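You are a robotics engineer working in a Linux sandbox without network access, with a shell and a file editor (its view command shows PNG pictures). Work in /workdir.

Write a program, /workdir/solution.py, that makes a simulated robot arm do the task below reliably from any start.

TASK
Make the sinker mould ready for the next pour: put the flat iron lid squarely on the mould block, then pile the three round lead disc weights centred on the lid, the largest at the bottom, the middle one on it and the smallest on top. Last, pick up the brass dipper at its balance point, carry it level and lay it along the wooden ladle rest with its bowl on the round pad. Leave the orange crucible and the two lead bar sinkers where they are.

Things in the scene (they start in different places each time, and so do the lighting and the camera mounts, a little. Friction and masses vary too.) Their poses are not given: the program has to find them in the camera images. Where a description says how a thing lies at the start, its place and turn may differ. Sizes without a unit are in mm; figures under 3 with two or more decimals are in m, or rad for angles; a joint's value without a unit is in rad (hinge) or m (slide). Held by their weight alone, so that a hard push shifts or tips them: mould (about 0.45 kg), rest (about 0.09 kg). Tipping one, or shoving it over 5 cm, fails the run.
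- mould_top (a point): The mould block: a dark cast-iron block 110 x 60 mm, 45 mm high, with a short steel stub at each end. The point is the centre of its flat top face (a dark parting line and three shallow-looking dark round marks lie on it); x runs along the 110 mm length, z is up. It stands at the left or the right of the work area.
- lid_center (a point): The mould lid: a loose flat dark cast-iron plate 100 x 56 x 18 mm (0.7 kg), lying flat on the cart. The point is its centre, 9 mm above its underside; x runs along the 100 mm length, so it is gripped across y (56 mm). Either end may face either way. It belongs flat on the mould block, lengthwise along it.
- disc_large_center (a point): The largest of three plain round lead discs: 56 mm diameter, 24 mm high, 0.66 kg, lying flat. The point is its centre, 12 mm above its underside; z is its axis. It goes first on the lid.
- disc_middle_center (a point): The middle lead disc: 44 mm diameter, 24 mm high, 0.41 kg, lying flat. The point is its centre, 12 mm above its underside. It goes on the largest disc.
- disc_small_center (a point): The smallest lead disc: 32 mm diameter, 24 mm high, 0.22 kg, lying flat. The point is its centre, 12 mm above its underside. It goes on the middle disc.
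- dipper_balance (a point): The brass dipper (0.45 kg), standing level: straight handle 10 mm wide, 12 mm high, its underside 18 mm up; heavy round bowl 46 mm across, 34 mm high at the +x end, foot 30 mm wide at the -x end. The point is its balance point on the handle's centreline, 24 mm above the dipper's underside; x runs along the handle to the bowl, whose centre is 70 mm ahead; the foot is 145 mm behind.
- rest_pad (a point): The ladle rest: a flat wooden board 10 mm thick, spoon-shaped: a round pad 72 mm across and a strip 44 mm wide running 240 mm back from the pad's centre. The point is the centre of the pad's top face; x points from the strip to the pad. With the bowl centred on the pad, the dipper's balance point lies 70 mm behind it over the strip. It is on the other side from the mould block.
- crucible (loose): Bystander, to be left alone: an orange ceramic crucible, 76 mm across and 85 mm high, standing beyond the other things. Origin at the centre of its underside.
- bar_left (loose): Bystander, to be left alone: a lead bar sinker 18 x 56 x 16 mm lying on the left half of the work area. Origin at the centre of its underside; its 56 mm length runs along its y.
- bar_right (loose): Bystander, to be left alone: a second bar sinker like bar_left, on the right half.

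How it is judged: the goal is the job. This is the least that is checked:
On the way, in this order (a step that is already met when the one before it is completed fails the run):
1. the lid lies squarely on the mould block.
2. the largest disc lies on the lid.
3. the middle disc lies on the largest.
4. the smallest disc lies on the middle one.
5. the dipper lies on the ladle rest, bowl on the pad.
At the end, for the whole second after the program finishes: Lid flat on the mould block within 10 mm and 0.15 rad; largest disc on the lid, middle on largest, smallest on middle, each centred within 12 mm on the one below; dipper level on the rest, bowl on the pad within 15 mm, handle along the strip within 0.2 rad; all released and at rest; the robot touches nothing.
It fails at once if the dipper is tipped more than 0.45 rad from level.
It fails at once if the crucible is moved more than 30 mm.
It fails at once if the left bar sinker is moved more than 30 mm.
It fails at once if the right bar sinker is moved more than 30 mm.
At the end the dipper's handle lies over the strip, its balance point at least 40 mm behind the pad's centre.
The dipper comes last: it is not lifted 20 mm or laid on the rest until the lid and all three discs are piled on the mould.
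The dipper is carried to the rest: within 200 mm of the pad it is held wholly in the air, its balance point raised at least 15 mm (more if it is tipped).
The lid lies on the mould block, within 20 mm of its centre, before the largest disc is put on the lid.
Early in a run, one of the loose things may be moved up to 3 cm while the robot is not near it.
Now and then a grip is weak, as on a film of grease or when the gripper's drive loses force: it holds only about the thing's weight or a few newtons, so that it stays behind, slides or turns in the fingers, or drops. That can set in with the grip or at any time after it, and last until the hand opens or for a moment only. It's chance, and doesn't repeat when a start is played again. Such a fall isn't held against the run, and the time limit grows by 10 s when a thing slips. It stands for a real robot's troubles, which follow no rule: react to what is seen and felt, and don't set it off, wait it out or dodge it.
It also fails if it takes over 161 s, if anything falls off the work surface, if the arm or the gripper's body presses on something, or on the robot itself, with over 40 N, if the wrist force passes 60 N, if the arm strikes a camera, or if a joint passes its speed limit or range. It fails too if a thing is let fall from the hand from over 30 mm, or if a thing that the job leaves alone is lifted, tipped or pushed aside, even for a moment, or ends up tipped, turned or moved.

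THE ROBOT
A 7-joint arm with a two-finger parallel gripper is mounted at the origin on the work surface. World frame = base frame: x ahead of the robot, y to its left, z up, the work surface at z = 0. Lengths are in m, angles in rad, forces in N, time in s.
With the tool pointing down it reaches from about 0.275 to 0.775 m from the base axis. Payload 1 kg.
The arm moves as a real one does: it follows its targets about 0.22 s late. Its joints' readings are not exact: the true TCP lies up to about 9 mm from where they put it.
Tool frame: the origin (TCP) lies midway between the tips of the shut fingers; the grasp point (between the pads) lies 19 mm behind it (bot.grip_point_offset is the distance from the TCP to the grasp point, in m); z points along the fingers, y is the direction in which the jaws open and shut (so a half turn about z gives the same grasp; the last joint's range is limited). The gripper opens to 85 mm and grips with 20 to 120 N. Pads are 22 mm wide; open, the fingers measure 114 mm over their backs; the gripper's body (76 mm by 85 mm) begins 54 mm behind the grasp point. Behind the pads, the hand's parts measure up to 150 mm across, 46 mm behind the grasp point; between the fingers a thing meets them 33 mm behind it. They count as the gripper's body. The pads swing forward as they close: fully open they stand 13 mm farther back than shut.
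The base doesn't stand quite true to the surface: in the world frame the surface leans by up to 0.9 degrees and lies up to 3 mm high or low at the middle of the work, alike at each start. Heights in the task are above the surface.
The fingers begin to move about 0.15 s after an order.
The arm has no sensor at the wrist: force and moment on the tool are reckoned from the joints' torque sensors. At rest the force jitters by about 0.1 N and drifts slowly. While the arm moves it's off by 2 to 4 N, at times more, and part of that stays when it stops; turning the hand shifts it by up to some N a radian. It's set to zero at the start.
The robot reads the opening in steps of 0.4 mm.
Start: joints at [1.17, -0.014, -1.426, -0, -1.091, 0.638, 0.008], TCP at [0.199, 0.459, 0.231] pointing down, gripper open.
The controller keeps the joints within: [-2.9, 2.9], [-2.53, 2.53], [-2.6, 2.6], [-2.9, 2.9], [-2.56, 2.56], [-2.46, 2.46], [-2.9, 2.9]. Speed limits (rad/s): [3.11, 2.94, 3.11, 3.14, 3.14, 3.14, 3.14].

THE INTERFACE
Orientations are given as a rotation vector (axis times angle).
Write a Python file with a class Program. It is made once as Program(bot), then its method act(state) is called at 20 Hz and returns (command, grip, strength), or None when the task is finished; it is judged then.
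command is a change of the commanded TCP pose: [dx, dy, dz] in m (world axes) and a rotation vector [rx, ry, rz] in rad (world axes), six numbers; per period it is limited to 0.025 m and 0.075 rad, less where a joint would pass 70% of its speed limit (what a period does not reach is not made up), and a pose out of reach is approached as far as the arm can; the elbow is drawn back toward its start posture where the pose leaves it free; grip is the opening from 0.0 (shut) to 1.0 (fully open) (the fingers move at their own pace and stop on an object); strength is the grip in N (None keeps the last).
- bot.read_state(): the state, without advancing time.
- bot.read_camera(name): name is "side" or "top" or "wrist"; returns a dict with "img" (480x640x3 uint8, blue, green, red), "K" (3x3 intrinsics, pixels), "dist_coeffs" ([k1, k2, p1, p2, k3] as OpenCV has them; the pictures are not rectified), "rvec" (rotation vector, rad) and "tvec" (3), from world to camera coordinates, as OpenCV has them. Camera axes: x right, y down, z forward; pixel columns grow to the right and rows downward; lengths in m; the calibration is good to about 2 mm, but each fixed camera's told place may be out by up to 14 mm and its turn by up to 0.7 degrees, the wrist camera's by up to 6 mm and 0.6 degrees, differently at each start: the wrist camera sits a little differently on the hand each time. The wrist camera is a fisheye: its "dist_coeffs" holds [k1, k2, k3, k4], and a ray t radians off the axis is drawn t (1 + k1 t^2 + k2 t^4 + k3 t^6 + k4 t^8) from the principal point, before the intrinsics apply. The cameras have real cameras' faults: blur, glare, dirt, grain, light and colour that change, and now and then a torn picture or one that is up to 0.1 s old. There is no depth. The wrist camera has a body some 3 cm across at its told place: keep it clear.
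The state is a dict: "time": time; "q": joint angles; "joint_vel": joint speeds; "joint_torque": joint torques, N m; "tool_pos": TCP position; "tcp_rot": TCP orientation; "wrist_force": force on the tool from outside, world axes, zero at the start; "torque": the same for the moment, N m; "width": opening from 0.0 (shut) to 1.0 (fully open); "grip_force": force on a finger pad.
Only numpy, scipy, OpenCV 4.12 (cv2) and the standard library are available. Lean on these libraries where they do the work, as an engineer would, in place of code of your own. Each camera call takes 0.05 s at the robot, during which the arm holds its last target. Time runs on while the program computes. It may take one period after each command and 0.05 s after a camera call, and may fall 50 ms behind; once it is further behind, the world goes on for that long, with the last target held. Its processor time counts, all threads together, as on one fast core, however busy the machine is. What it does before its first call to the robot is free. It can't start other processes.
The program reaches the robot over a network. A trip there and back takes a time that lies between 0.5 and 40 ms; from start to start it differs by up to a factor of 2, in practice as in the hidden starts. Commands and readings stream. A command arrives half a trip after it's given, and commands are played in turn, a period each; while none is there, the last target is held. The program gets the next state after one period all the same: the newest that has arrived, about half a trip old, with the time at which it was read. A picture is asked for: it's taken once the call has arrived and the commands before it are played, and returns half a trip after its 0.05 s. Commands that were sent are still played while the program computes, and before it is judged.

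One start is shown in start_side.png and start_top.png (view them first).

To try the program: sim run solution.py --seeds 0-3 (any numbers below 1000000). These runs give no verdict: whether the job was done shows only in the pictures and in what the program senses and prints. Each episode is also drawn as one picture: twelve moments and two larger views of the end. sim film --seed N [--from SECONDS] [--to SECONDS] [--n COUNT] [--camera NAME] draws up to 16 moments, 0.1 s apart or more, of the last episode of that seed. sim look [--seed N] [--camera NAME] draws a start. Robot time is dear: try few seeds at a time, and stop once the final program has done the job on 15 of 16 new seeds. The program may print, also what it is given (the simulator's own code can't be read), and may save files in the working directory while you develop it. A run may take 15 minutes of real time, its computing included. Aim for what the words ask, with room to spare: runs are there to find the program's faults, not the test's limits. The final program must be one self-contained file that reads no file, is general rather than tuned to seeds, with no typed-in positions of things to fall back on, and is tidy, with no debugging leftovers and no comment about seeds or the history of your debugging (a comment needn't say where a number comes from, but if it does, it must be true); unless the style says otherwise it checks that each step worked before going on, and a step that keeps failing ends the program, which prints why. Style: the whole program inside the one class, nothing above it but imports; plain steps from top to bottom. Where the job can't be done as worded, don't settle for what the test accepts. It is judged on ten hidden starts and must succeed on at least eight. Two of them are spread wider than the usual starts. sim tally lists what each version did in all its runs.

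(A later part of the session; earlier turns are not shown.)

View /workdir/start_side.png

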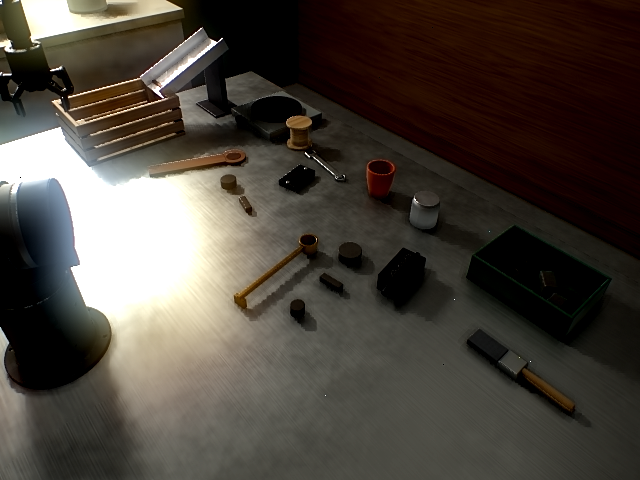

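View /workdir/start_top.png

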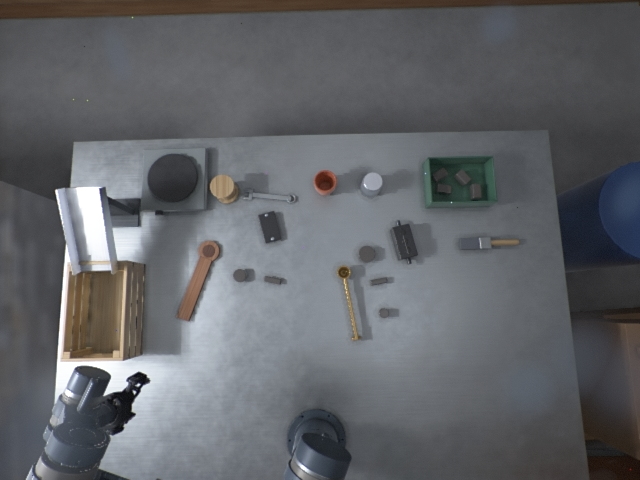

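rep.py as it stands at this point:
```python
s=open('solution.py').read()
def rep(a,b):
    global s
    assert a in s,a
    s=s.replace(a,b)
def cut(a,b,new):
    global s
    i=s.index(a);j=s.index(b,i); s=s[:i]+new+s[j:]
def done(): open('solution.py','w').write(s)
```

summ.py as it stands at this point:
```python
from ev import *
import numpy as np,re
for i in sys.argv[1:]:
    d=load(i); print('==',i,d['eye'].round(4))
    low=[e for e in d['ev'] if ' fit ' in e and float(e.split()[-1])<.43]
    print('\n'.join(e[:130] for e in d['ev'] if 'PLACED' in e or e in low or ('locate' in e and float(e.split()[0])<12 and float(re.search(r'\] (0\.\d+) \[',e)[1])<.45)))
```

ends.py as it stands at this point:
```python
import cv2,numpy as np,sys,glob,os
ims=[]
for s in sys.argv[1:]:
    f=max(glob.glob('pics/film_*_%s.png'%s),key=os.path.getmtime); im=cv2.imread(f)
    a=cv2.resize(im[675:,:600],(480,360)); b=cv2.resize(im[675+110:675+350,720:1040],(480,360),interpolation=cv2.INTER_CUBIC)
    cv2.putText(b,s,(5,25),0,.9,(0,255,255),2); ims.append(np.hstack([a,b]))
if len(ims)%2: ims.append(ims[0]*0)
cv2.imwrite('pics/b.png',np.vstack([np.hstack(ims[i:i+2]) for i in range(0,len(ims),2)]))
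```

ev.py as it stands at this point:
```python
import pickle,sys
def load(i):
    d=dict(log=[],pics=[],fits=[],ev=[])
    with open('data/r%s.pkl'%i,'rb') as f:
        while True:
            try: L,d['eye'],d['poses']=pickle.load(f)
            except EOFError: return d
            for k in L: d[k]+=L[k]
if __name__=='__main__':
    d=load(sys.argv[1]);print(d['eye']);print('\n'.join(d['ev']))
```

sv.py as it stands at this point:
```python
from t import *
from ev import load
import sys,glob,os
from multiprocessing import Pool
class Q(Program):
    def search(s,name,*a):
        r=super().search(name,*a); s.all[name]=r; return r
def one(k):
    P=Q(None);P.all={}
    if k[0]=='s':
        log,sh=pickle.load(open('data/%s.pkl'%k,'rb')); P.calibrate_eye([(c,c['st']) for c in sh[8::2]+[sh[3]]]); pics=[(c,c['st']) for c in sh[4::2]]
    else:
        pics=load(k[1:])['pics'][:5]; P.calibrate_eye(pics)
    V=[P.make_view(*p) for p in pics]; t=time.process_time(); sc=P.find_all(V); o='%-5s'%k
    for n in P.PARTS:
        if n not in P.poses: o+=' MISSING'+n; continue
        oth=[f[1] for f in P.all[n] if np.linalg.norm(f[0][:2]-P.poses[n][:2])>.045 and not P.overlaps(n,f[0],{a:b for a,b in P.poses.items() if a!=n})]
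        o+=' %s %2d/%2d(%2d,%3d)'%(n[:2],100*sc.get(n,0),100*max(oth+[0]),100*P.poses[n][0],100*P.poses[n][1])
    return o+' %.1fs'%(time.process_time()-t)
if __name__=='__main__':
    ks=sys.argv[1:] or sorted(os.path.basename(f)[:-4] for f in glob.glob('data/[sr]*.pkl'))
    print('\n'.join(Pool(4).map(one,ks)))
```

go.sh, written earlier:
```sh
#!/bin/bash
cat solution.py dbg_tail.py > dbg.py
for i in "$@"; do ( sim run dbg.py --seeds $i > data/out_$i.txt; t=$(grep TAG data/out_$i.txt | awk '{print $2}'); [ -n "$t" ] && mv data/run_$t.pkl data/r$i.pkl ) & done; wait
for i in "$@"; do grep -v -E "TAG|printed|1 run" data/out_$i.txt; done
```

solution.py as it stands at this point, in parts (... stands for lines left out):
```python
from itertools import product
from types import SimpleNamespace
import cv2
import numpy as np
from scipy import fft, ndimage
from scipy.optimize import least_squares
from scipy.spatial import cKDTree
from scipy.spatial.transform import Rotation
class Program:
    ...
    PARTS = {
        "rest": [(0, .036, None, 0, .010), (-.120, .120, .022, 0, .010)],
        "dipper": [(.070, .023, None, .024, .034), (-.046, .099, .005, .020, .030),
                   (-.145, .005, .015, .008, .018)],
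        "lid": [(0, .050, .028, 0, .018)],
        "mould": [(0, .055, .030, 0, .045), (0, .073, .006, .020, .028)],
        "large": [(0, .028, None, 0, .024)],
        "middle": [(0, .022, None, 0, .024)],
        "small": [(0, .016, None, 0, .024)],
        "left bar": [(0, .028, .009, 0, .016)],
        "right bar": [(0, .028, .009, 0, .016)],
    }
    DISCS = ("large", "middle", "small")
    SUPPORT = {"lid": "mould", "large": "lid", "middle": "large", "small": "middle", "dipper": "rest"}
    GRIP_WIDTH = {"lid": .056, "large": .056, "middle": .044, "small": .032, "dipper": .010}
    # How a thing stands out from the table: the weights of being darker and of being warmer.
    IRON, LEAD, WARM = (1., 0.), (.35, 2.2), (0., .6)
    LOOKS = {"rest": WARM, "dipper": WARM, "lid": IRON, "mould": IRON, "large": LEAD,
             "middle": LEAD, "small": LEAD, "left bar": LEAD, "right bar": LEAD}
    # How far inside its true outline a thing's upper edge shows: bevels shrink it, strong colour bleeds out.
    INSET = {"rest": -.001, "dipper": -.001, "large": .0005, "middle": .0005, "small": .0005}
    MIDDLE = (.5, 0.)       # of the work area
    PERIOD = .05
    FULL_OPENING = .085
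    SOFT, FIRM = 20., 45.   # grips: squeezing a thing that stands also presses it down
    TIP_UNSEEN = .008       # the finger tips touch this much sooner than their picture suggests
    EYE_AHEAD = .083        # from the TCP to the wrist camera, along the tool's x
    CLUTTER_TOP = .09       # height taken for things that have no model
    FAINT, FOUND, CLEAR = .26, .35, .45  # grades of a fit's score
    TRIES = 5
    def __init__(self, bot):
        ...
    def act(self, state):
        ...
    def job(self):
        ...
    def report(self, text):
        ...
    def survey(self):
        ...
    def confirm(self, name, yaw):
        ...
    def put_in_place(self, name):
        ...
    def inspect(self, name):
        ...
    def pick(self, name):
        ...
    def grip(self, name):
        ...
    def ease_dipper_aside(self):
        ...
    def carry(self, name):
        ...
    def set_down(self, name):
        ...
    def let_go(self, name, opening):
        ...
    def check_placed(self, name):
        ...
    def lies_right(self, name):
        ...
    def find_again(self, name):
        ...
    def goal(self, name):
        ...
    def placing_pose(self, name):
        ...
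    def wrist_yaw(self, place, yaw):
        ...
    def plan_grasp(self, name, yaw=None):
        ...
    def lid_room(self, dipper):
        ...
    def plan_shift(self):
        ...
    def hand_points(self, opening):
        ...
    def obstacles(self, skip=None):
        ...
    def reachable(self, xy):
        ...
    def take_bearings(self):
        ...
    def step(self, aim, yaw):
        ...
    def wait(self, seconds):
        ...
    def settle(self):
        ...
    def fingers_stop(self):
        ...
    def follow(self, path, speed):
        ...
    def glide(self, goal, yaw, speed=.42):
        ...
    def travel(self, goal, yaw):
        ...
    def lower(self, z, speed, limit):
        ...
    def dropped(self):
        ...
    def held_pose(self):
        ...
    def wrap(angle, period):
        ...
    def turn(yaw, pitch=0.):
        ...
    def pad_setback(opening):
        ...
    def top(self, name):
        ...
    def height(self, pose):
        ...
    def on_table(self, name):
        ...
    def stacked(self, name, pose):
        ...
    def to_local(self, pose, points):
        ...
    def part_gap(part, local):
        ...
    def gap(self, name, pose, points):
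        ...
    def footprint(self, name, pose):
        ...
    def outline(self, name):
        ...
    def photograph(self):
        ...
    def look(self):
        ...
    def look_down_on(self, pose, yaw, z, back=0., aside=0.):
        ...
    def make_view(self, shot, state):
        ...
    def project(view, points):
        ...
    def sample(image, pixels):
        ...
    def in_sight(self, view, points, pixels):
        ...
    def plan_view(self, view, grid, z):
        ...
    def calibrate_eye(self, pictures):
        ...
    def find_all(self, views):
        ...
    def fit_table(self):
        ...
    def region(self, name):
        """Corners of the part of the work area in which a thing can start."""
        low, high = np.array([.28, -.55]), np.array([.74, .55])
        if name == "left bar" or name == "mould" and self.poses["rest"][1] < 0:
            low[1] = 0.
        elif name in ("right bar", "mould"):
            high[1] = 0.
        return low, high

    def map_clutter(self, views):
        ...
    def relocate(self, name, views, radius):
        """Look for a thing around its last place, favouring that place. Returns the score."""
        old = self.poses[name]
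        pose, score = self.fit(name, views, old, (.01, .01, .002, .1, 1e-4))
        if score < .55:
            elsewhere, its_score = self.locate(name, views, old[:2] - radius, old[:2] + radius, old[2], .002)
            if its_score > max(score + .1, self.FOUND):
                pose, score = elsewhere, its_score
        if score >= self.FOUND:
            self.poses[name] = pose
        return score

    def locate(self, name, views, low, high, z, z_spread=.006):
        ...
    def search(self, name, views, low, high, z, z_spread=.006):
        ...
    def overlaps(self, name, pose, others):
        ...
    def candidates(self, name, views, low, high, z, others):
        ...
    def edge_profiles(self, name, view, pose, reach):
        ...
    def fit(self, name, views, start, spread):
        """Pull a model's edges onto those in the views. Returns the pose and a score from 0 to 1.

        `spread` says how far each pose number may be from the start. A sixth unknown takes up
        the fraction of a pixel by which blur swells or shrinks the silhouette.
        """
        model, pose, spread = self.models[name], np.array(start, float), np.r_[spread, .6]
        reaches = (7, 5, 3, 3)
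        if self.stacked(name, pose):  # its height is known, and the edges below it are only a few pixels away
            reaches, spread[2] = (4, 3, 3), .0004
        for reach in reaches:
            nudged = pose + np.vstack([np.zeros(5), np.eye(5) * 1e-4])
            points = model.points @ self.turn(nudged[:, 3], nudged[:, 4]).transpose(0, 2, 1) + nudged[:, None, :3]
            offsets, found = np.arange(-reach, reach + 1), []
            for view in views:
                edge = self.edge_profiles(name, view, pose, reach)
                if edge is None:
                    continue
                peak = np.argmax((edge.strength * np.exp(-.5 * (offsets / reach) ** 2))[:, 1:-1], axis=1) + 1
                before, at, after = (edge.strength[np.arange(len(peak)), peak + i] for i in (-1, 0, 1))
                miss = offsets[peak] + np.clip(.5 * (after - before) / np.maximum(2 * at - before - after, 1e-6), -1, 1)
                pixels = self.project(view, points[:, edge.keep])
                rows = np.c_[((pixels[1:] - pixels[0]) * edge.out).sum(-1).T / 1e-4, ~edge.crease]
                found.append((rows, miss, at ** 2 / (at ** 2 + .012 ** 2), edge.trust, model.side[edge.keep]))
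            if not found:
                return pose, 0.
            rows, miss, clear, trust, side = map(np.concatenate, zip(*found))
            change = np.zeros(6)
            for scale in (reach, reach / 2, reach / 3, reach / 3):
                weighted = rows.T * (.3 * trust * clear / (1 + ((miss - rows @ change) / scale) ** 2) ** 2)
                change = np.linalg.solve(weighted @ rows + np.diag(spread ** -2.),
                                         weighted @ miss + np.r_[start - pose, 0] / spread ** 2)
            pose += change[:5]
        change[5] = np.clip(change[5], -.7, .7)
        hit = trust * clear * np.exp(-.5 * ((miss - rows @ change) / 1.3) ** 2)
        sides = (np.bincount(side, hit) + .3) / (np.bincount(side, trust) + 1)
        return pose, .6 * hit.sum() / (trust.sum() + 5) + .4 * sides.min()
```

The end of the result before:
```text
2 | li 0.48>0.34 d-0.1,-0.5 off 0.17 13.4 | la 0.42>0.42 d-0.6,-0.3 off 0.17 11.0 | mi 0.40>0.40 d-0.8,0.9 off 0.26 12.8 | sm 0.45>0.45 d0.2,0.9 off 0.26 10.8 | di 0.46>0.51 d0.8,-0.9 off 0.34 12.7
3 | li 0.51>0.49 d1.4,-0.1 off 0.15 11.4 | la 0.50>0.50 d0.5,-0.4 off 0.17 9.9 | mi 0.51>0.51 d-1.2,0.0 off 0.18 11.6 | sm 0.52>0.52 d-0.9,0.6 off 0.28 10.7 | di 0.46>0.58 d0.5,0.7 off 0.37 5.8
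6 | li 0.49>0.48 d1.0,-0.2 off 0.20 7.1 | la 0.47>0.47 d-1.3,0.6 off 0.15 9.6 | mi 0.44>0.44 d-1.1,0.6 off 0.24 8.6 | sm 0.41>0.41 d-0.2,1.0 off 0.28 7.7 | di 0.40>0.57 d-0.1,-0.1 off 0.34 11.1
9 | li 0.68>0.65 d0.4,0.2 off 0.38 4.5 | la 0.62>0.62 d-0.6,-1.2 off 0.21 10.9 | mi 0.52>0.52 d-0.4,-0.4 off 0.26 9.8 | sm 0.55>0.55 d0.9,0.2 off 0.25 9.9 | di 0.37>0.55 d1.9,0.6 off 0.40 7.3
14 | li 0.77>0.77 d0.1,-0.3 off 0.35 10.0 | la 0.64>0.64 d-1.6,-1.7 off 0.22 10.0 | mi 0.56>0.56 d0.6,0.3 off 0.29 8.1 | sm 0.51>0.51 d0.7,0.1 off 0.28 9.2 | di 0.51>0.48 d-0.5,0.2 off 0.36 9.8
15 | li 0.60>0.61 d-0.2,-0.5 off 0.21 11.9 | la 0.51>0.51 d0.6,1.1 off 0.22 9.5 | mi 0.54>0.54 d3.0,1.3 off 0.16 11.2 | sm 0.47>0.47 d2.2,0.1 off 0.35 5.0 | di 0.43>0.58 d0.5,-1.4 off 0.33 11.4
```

```bash
cd /workdir; python3 - <<'E'
from rep import *
rep('''        if self.stacked(name, pose):  # its height''','''        if name != "lid" and self.stacked(name, pose):  # its height''')
rep("max(score + .1, self.FOUND)","max(score + .07, self.FOUND)")
done()
E
./go.sh 100 101 102 103; python3 summ.py 100 101 102 103; python3 ends.py 100 101 102 103
cat > swing.py <<'E'
from ev import *
import numpy as np
for k in sys.argv[1:]:
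  L=load(k)['log']; o=[]
  for i in range(1,len(L)):
    if L[i][4] and not L[i-1][4]:
      p0=L[i][0]['tool_pos']; o.append(round(1e3*max(np.linalg.norm((l[0]['tool_pos']-p0)[:2]) for l in L[i:i+40] if l[0]['tool_pos'][2]-p0[2]<.016),1))
  print(k,*o)
E
python3 swing.py 2 6 100 101 102 103
```

View /workdir/pics/b.png

```text
seed 100: ran (108.12 s, 1.82 s of it while the program computed)
  peaks (forces smoothed over 0.04 s; joint_speed as a share of its limit): {'wrist_N': 25.77, 'joint_speed': 0.5}
    106.8 s: done
seed 100 drawn, picture: /workdir/pics/film_22_100.png
seed 101: ran (138.07 s, 3.34 s of it while the program computed)
  peaks (forces smoothed over 0.04 s; joint_speed as a share of its limit): {'wrist_N': 25.77, 'joint_speed': 0.37}
    23.5 s: the lid slipped from the fingers
    53.9 s: the large slipped from the fingers
    136.7 s: done
seed 101 drawn, picture: /workdir/pics/film_23_101.png
seed 102: ran (116.36 s, 3.17 s of it while the program computed)
  peaks (forces smoothed over 0.04 s; joint_speed as a share of its limit): {'wrist_N': 30.08, 'joint_speed': 0.5}
    115.0 s: done
seed 102 drawn, picture: /workdir/pics/film_24_102.png
seed 103: ran (111.93 s, 1.65 s of it while the program computed)
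  peaks (forces smoothed over 0.04 s; joint_speed as a share of its limit): {'wrist_N': 29.03, 'joint_speed': 0.38}
    110.6 s: done
seed 103 drawn, picture: /workdir/pics/film_25_103.png
== 100 [ 0.0055 -0.0002 -0.003 ]
28.71 PLACED lid True [ 0.0016 -0.001   0.0026  0.0035]
47.68 PLACED large True [-0.0005  0.0003  0.0001  0.0004]
49.60 fit left bar [15] [0.5811 0.1692 0.0021 1.2495] d [ 0.0025  0.0041 -0.     -0.0436] 0.41
58.44 fit lid [17] [ 0.4518  0.2956  0.0501 -0.4782] d [-0.0009  0.0005  0.0004 -0.0021] 0.4
64.88 PLACED middle True [-0.0008  0.0013  0.0001  0.0004]
67.38 fit right bar [20] [ 0.582  -0.1509  0.0021 -1.314 ] d [ 0.0015  0.0021 -0.     -0.0405] 0.35
84.33 PLACED small True [-0.0005  0.0017  0.0001  0.0001]
106.77 PLACED dipper True [-0.0003 -0.0013  0.0002 -0.0044]
== 101 [ 0.0037 -0.0017 -0.001 ]
9.26 locate large [0, 1, 2, 3, 4] [ 0.5066  0.2366 -0.0013 -0.0002] 0.37 [0.28, 0.27, 0.25]
9.26 locate large [0, 1, 2, 3, 4] [ 0.5064  0.2369 -0.0024 -0.0002] 0.36 [0.24, 0.17, 0.17]
16.71 fit right bar [6] [ 0.4793 -0.0184  0.0003 -1.4083] d [-0.0011  0.0029 -0.0002 -0.0009] 0.36
27.44 PLACED lid False [-0.0929  0.0979 -0.0446 -0.219 ]
44.59 PLACED lid True [ 0.0018 -0.0008  0.0022  0.0029]
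57.74 PLACED large False [-0.1165  0.4776 -0.0565 -0.0903]
76.67 PLACED large True [-0.0005 -0.0011  0.0001 -0.    ]
94.98 PLACED middle True [-0.0009 -0.0003  0.     -0.0001]
114.77 PLACED small True [-0.0015 -0.0006  0.     -0.0004]
136.72 PLACED dipper True [ 0.0002  0.001   0.0001 -0.014 ]
== 102 [ 0.     -0.0002 -0.0096]
9.01 locate lid [0, 1, 2, 3, 4] [0.3918 0.1893 0.007  0.991 ] 0.38 [0.27, 0.26, 0.25]
9.01 locate left bar [0, 1, 2, 3, 4] [ 0.6161  0.2977  0.0038 -1.5133] 0.42 [0.27, 0.18, 0.17]
9.01 locate lid [0, 1, 2, 3, 4] [0.3917 0.1895 0.0066 0.9885] 0.39 [0.2]
9.01 locate left bar [0, 1, 2, 3, 4] [ 0.6163  0.2975  0.0029 -1.5132] 0.42 [0.23, 0.23, 0.22]
9.01 locate lid [0, 1, 2, 3, 4] [0.3916 0.1895 0.0065 0.9897] 0.39 [0.2]
33.43 PLACED lid True [ 0.0022 -0.0002  0.0005  0.0018]
35.18 fit left bar [12] [ 0.6161  0.3003  0.0039 -1.5145] d [-0.0013 -0.     -0.0001  0.0067] 0.42
44.09 fit lid [14] [ 0.4604  0.4172  0.0532 -0.1949] d [0.0011 0.0009 0.0013 0.0076] 0.38
51.45 PLACED large True [-0.0009  0.0009  0.0001  0.0003]
65.00 fit lid [19] [ 0.4602  0.4168  0.0536 -0.1959] d [-0.0001 -0.0003  0.0004 -0.001 ] 0.41
72.66 PLACED middle True [-0.0001  0.0021  0.      0.0002]
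92.75 PLACED small True [0.0003 0.001  0.0001 0.0004]
95.78 fit right bar [27] [ 0.5177 -0.1855  0.004   1.2561] d [-0.0008 -0.0058 -0.      0.0043] 0.32
115.05 PLACED dipper True [ 0.0005 -0.0004  0.0001  0.0031]
== 103 [ 0.0045 -0.0036 -0.0043]
12.95 fit left bar [5] [ 0.5716  0.1464  0.004  -1.5675] d [-0.0006  0.0009  0.0002 -0.0259] 0.4
30.35 PLACED lid True [-0.0003 -0.0007  0.0019 -0.0107]
31.98 fit middle [10] [ 0.5521 -0.1463  0.0016 -0.0004] d [-0.0001  0.0012 -0.      0.    ] 0.32
48.28 PLACED large True [ 0.0004 -0.0014  0.0001 -0.0003]
67.10 PLACED middle True [-0.0003 -0.0007  0.     -0.0005]
87.18 PLACED small True [-0.0006 -0.0008  0.     -0.0003]
93.98 fit right bar [27] [ 0.491  -0.1161  0.0017  1.4854] d [-0.0006  0.0006 -0.0001  0.0105] 0.36
110.57 PLACED dipper True [ 0.0009  0.0008  0.0002 -0.0079]
2 5.5 5.4 4.7 4.2 4.6
6 5.3 5.1 4.6 4.2 4.6
100 5.0 4.4 2.9 3.7 3.0
101 3.0 4.1 2.7 4.3 3.4 3.3 3.4
102 4.2 4.4 4.2 3.5 3.7
103 4.4 4.2 3.9 3.7 4.0
```

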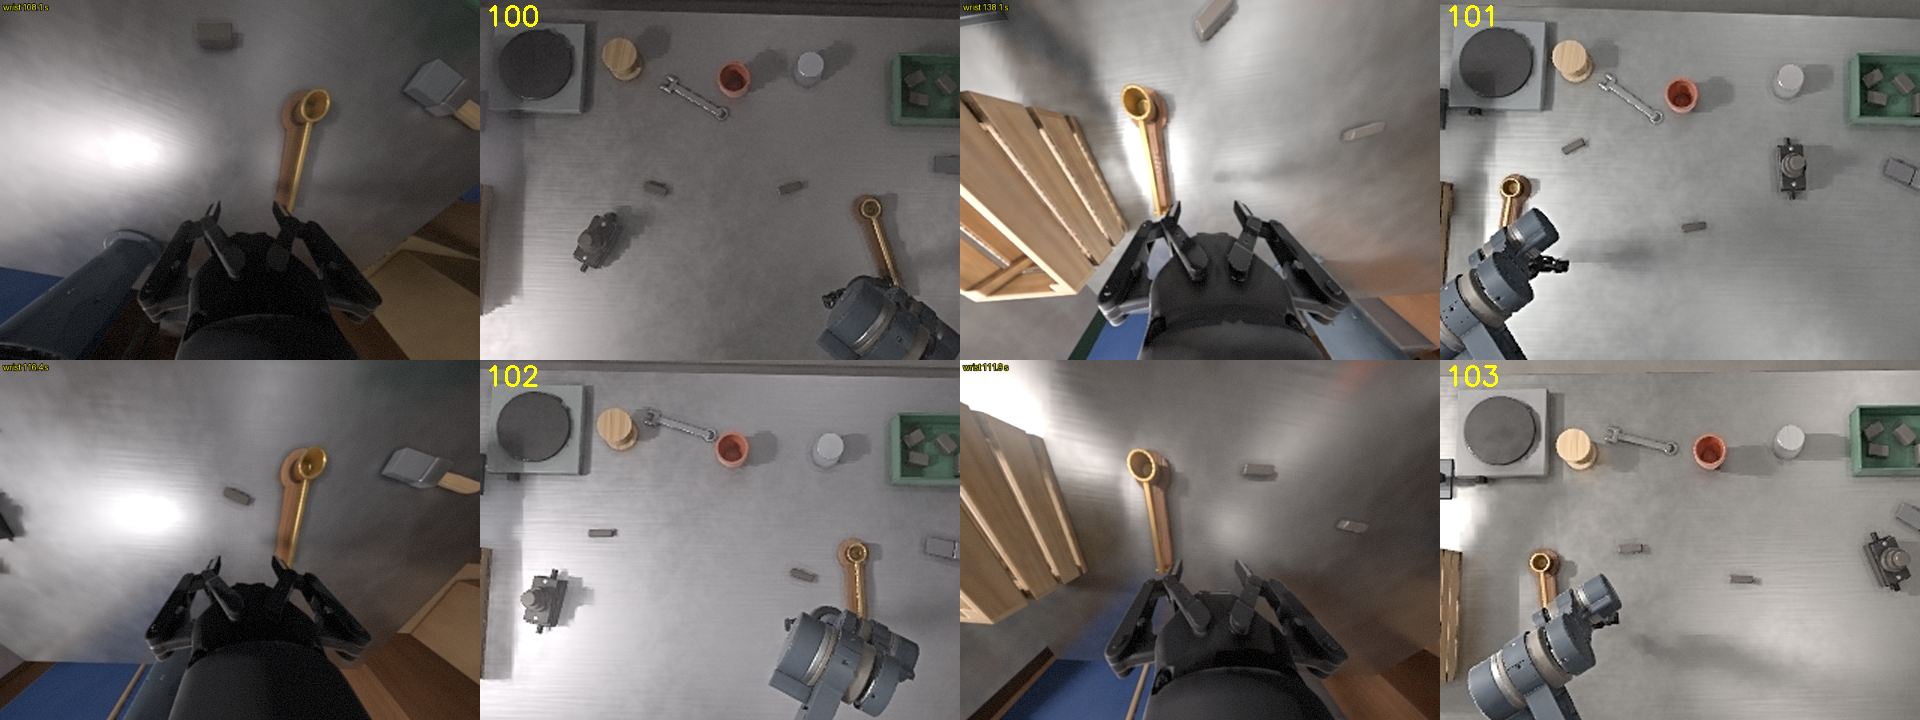

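```bash
cd /workdir; python3 - <<'E'
from rep import *
import rep as r
r.s=r.s.replace('"left bar"','"first bar"').replace('"right bar"','"second bar"')
cut('''        if name == "first bar" or''','''        return low, high''','''        if name == "mould":
            (low if self.poses["rest"][1] < 0 else high)[1] = 0.
''')
done()
E
python3 sv.py | cut -c1-200
cat > inj1.py <<'E'
class Program(Program):
    bad={'lid':(.005,.007,0,.1,0),'small':(-.005,.006,0,0,0)}; drop={'large'}
    def placing_pose(s,name):
        t,y=super().placing_pose(name); b=s.bad.get(name,(0,)*5); return t+b[:3],y+b[3]
    def set_down(s,name):
        if name in s.drop:
            s.drop.remove(name); s.opening=s.GRIP_WIDTH[name]/1+.01
            for _ in range(8): yield s.step(s.aim,s.yaw)
            s.opening=0
        r=yield from super().set_down(name); s.bad.pop(name,None); return r
E
sed "s/bad={.*/bad={'middle':(.006,-.007,0,0,0),'dipper':(.003,.007,0,.03,0)}; drop={'small'}/" inj1.py > inj2.py
for p in "1 104" "2 105"; do set -- $p; cat solution.py dbg_tail.py inj$1.py > dbg$1.py; ( sim run dbg$1.py --seeds $2 > data/out_$2.txt; mv data/run_$(grep TAG data/out_$2.txt | awk '{print $2}').pkl data/r$2.pkl ) & done; wait; cat data/out_10[45].txt; python3 summ.py 104 105
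```

```text
r100  re 80/56(52,-33) di 63/46(54, -6) li 59/ 0(67,  6) mo 56/24(45, 29) la 61/ 0(50,-15) mi 59/ 0(50, 12) sm 56/ 0(67, -9) fi 67/ 0(58,-15) se 56/ 0(57, 16) 5.1s
r101  re 57/48(56, 41) di 58/43(48,  8) li 61/ 0(53,-13) mo 48/19(62,-24) la 36/16(50, 23) mi 56/ 0(42, -9) sm 64/ 0(43, 16) fi 66/ 0(67, 27) se 56/ 0(48, -2) 6.1s
r102  re 71/52(56,-30) di 66/42(42,  7) li 38/19(39, 18) mo 60/33(45, 41) la 54/ 0(58, 18) mi 47/ 0(64,-25) sm 47/ 0(47,-12) fi 51/ 0(51,-18) se 41/24(61, 29) 6.2s
r103  re 66/47(54, 35) di 47/33(59, -2) li 64/ 0(52,  5) mo 62/ 0(52,-46) la 59/ 0(52,-24) mi 67/ 0(55,-14) sm 59/ 0(67,  5) fi 56/ 0(49,-11) se 50/ 0(57, 14) 4.4s
r11   re 80/ 0(46,-38) di 59/41(47, -4) li 51/ 0(60,  0) mo 53/19(48, 28) la 60/ 0(52,-26) mi 64/ 0(40,-25) sm 64/ 0(50, 13) fi 62/ 0(56,-16) se 59/ 0(59, 15) 5.3s
r14   re 58/44(65, 26) di 64/45(53,  1) li 53/24(51,  8) mo 59/10(51,-43) la 61/31(56, -4) mi 64/27(64, 16) sm 68/ 0(61,-16) fi 57/27(55,-18) se 50/27(54, 15) 5.4s
r15   re 85/60(53,-39) di 59/36(64,  0) li 67/20(59,  6) mo 64/24(56, 34) la 66/ 0(54,-13) mi 70/ 0(44, 27) sm 69/ 0(47, -6) fi 50/26(54,-20) se 38/26(56, 17) 5.8s
r2    re 80/55(49,-28) di 68/43(57,-11) li 57/ 0(63,  6) mo 52/17(43, 34) la 57/ 0(59,-20) mi 38/15(56, 23) sm 55/ 0(46,-17) fi 51/36(49, 16) se 45/36(66,-22) 5.6s
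r3    re 63/44(48, 30) di 59/45(52,  2) li 30/ 0(44,  6) mo 66/20(56,-29) la 60/ 0(48,-14) mi 53/ 0(58, -5) sm 62/ 0(65, 23) fi 52/25(55, 10) se 49/25(56,-13) 4.7s
r6    re 76/57(62,-37) di 60/43(55, -6) li 46/23(53,  3) mo 58/28(42, 38) la 53/ 0(67, 24) mi 63/ 0(61,-16) sm 43/23(45,-19) fi 57/28(54,-16) se 56/28(52, 16) 5.1s
r9    re 73/50(53, 44) di 71/43(45, -8) li 60/ 0(37, 19) mo 63/20(44,-26) la 49/ 0(68,-14) mi 46/ 0(66, 21) sm 61/ 0(46,-14) fi 54/23(56,-17) se 47/23(57, 13) 5.7s
rc10  re 78/56(54,-25) di 39/31(55,  8) li 63/ 0(53, -9) mo 61/14(63, 33) la 68/ 0(61, 18) mi 57/ 0(66,-20) sm 65/ 0(40, 14) fi 61/37(42,-11) se 51/37(52, 13) 4.6s
rc11  re 80/ 0(46,-38) di 59/41(47, -4) li 51/ 0(60,  0) mo 53/19(48, 28) la 60/ 0(52,-26) mi 64/ 0(40,-25) sm 64/ 0(50, 13) fi 62/ 0(56,-16) se 59/ 0(59, 15) 4.5s
s10   re 78/57(54,-25) di 51/35(61,  9) li 65/ 0(53, -9) mo 45/14(63, 32) la 49/ 0(61, 18) mi 59/ 0(66,-20) sm 65/ 0(40, 14) fi 59/ 0(52, 13) se 58/ 0(43,-11) 4.6s
s11   re 76/14(46,-38) di 61/45(47, -4) li 52/ 0(60,  0) mo 61/23(47, 28) la 79/ 0(52,-26) mi 69/20(40,-25) sm 69/ 0(50, 13) fi 57/ 0(56,-16) se 54/ 0(59, 16) 3.8s
s14   re 42/32(64, 26) di 62/42(53,  1) li 62/25(51,  8) mo 65/19(51,-43) la 66/18(56, -4) mi 63/20(64, 16) sm 64/29(61,-16) fi 38/31(55,-19) se 30/29(70, 12) 5.0s
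s15   re 79/55(53,-39) di 59/37(64,  0) li 60/23(59,  6) mo 65/19(56, 34) la 72/ 0(54,-13) mi 73/ 0(44, 27) sm 70/ 0(47, -6) fi 50/ 0(54,-20) se 45/33(56, 17) 3.6s
s2    re 83/57(49,-28) di 68/44(57,-11) li 54/ 0(63,  6) mo 52/21(43, 34) la 42/12(59,-20) mi 39/13(56, 23) sm 53/ 0(47,-17) fi 46/33(66,-22) se 36/34(49, 16) 5.6s
s3    re 66/42(48, 30) di 58/44(52,  2) li 37/28(44,  6) mo 63/ 0(56,-29) la 63/ 0(48,-14) mi 51/ 0(58, -5) sm 67/ 0(65, 23) fi 45/ 0(55, 10) se 45/ 0(56,-13) 3.9s
s6    re 80/56(62,-37) di 61/44(55, -6) li 53/19(53,  3) mo 48/28(42, 38) la 54/25(67, 24) mi 54/23(61,-16) sm 48/ 0(45,-19) fi 62/ 0(54,-16) se 58/ 0(52, 16) 4.1s
s9    re 74/51(53, 44) di 68/44(45, -8) li 43/32(37, 19) mo 68/20(44,-26) la 53/ 0(68,-14) mi 44/ 0(66, 21) sm 65/ 0(46,-14) fi 43/24(57, 13) se 38/24(56,-17) 7.4s
seed 104: ran (162.58 s, 3.18 s of it while the program computed)
  peaks (forces smoothed over 0.04 s; joint_speed as a share of its limit): {'wrist_N': 27.97, 'joint_speed': 0.41}
  printed:
    TAG c874b4
    30.2 s: the lid does not lie right
    59.6 s: the large slipped from the fingers
    121.4 s: the small does not lie right
    161.2 s: done
seed 104 drawn, picture: /workdir/pics/film_26_104.png
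1 run
seed 105: ran (53.87 s, 3.02 s of it while the program computed)
  peaks (forces smoothed over 0.04 s; joint_speed as a share of its limit): {'wrist_N': 19.16, 'joint_speed': 0.34}
  printed:
    TAG 4dc6ce
    35.2 s: the mould is hard to see, so its last measured place is used
    52.2 s: stopped, because the lid is lost: it is not seen lying flat anywhere
seed 105 drawn, picture: /workdir/pics/film_27_105.png
1 run
== 104 [ 0.0045  0.0006 -0.0024]
15.90 fit lid [5, 6] [0.5626 0.1804 0.0045 0.3326] d [-0.0002  0.0002  0.0007  0.005 ] 0.41
30.16 PLACED lid False [0.0054 0.0072 0.0024 0.0985]
46.98 PLACED lid True [-0.0002 -0.0005  0.0006 -0.0071]
63.27 PLACED large False [ 0.0009 -0.0102  0.      0.3842]
80.74 PLACED large True [0.0003 0.0008 0.0001 0.0006]
93.36 fit lid [27] [ 0.6117  0.3527  0.0534 -0.3907] d [ 0.0002  0.0005  0.0004 -0.0091] 0.42
101.17 PLACED middle True [0.0006 0.0003 0.     0.0004]
103.67 fit second bar [30] [ 0.5315 -0.1764  0.0024 -1.5406] d [-0.0004  0.0014 -0.0002 -0.0102] 0.41
121.41 PLACED small False [-0.0042  0.0058  0.0001  0.0003]
138.99 PLACED small True [ 0.0004  0.0007  0.0001 -0.3831]
161.22 PLACED dipper True [ 0.0009 -0.0012  0.0001 -0.0054]
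== 105 [ 0.0002 -0.0064 -0.0027]
9.10 locate mould [0, 1, 2, 3, 4] [ 0.7013  0.0724  0.0043 -0.9705] 0.38 [0.37, 0.2, 0.19]
9.10 locate mould [0, 1, 2, 3, 4] [0.4532 0.4264 0.011  0.0479] 0.37 [0.2, 0.19, 0.18]
14.79 fit mould [5] [0.4508 0.4343 0.003  0.0118] d [-0.0024  0.0079 -0.001  -0.0361] 0.31
20.19 fit mould [8] [ 0.4558  0.4338 -0.0038 -0.0004] d [ 0.0008 -0.0054 -0.0011 -0.0588] 0.33
35.21 fit mould [13] [ 0.4526  0.4379 -0.0035  0.0057] d [-0.0009 -0.0017 -0.0004 -0.006 ] 0.23
41.36 fit lid [14, 15] [0.4516 0.4398 0.0456 0.0035] d [-0.0021 -0.0003  0.0037 -0.0082] 0.26
```

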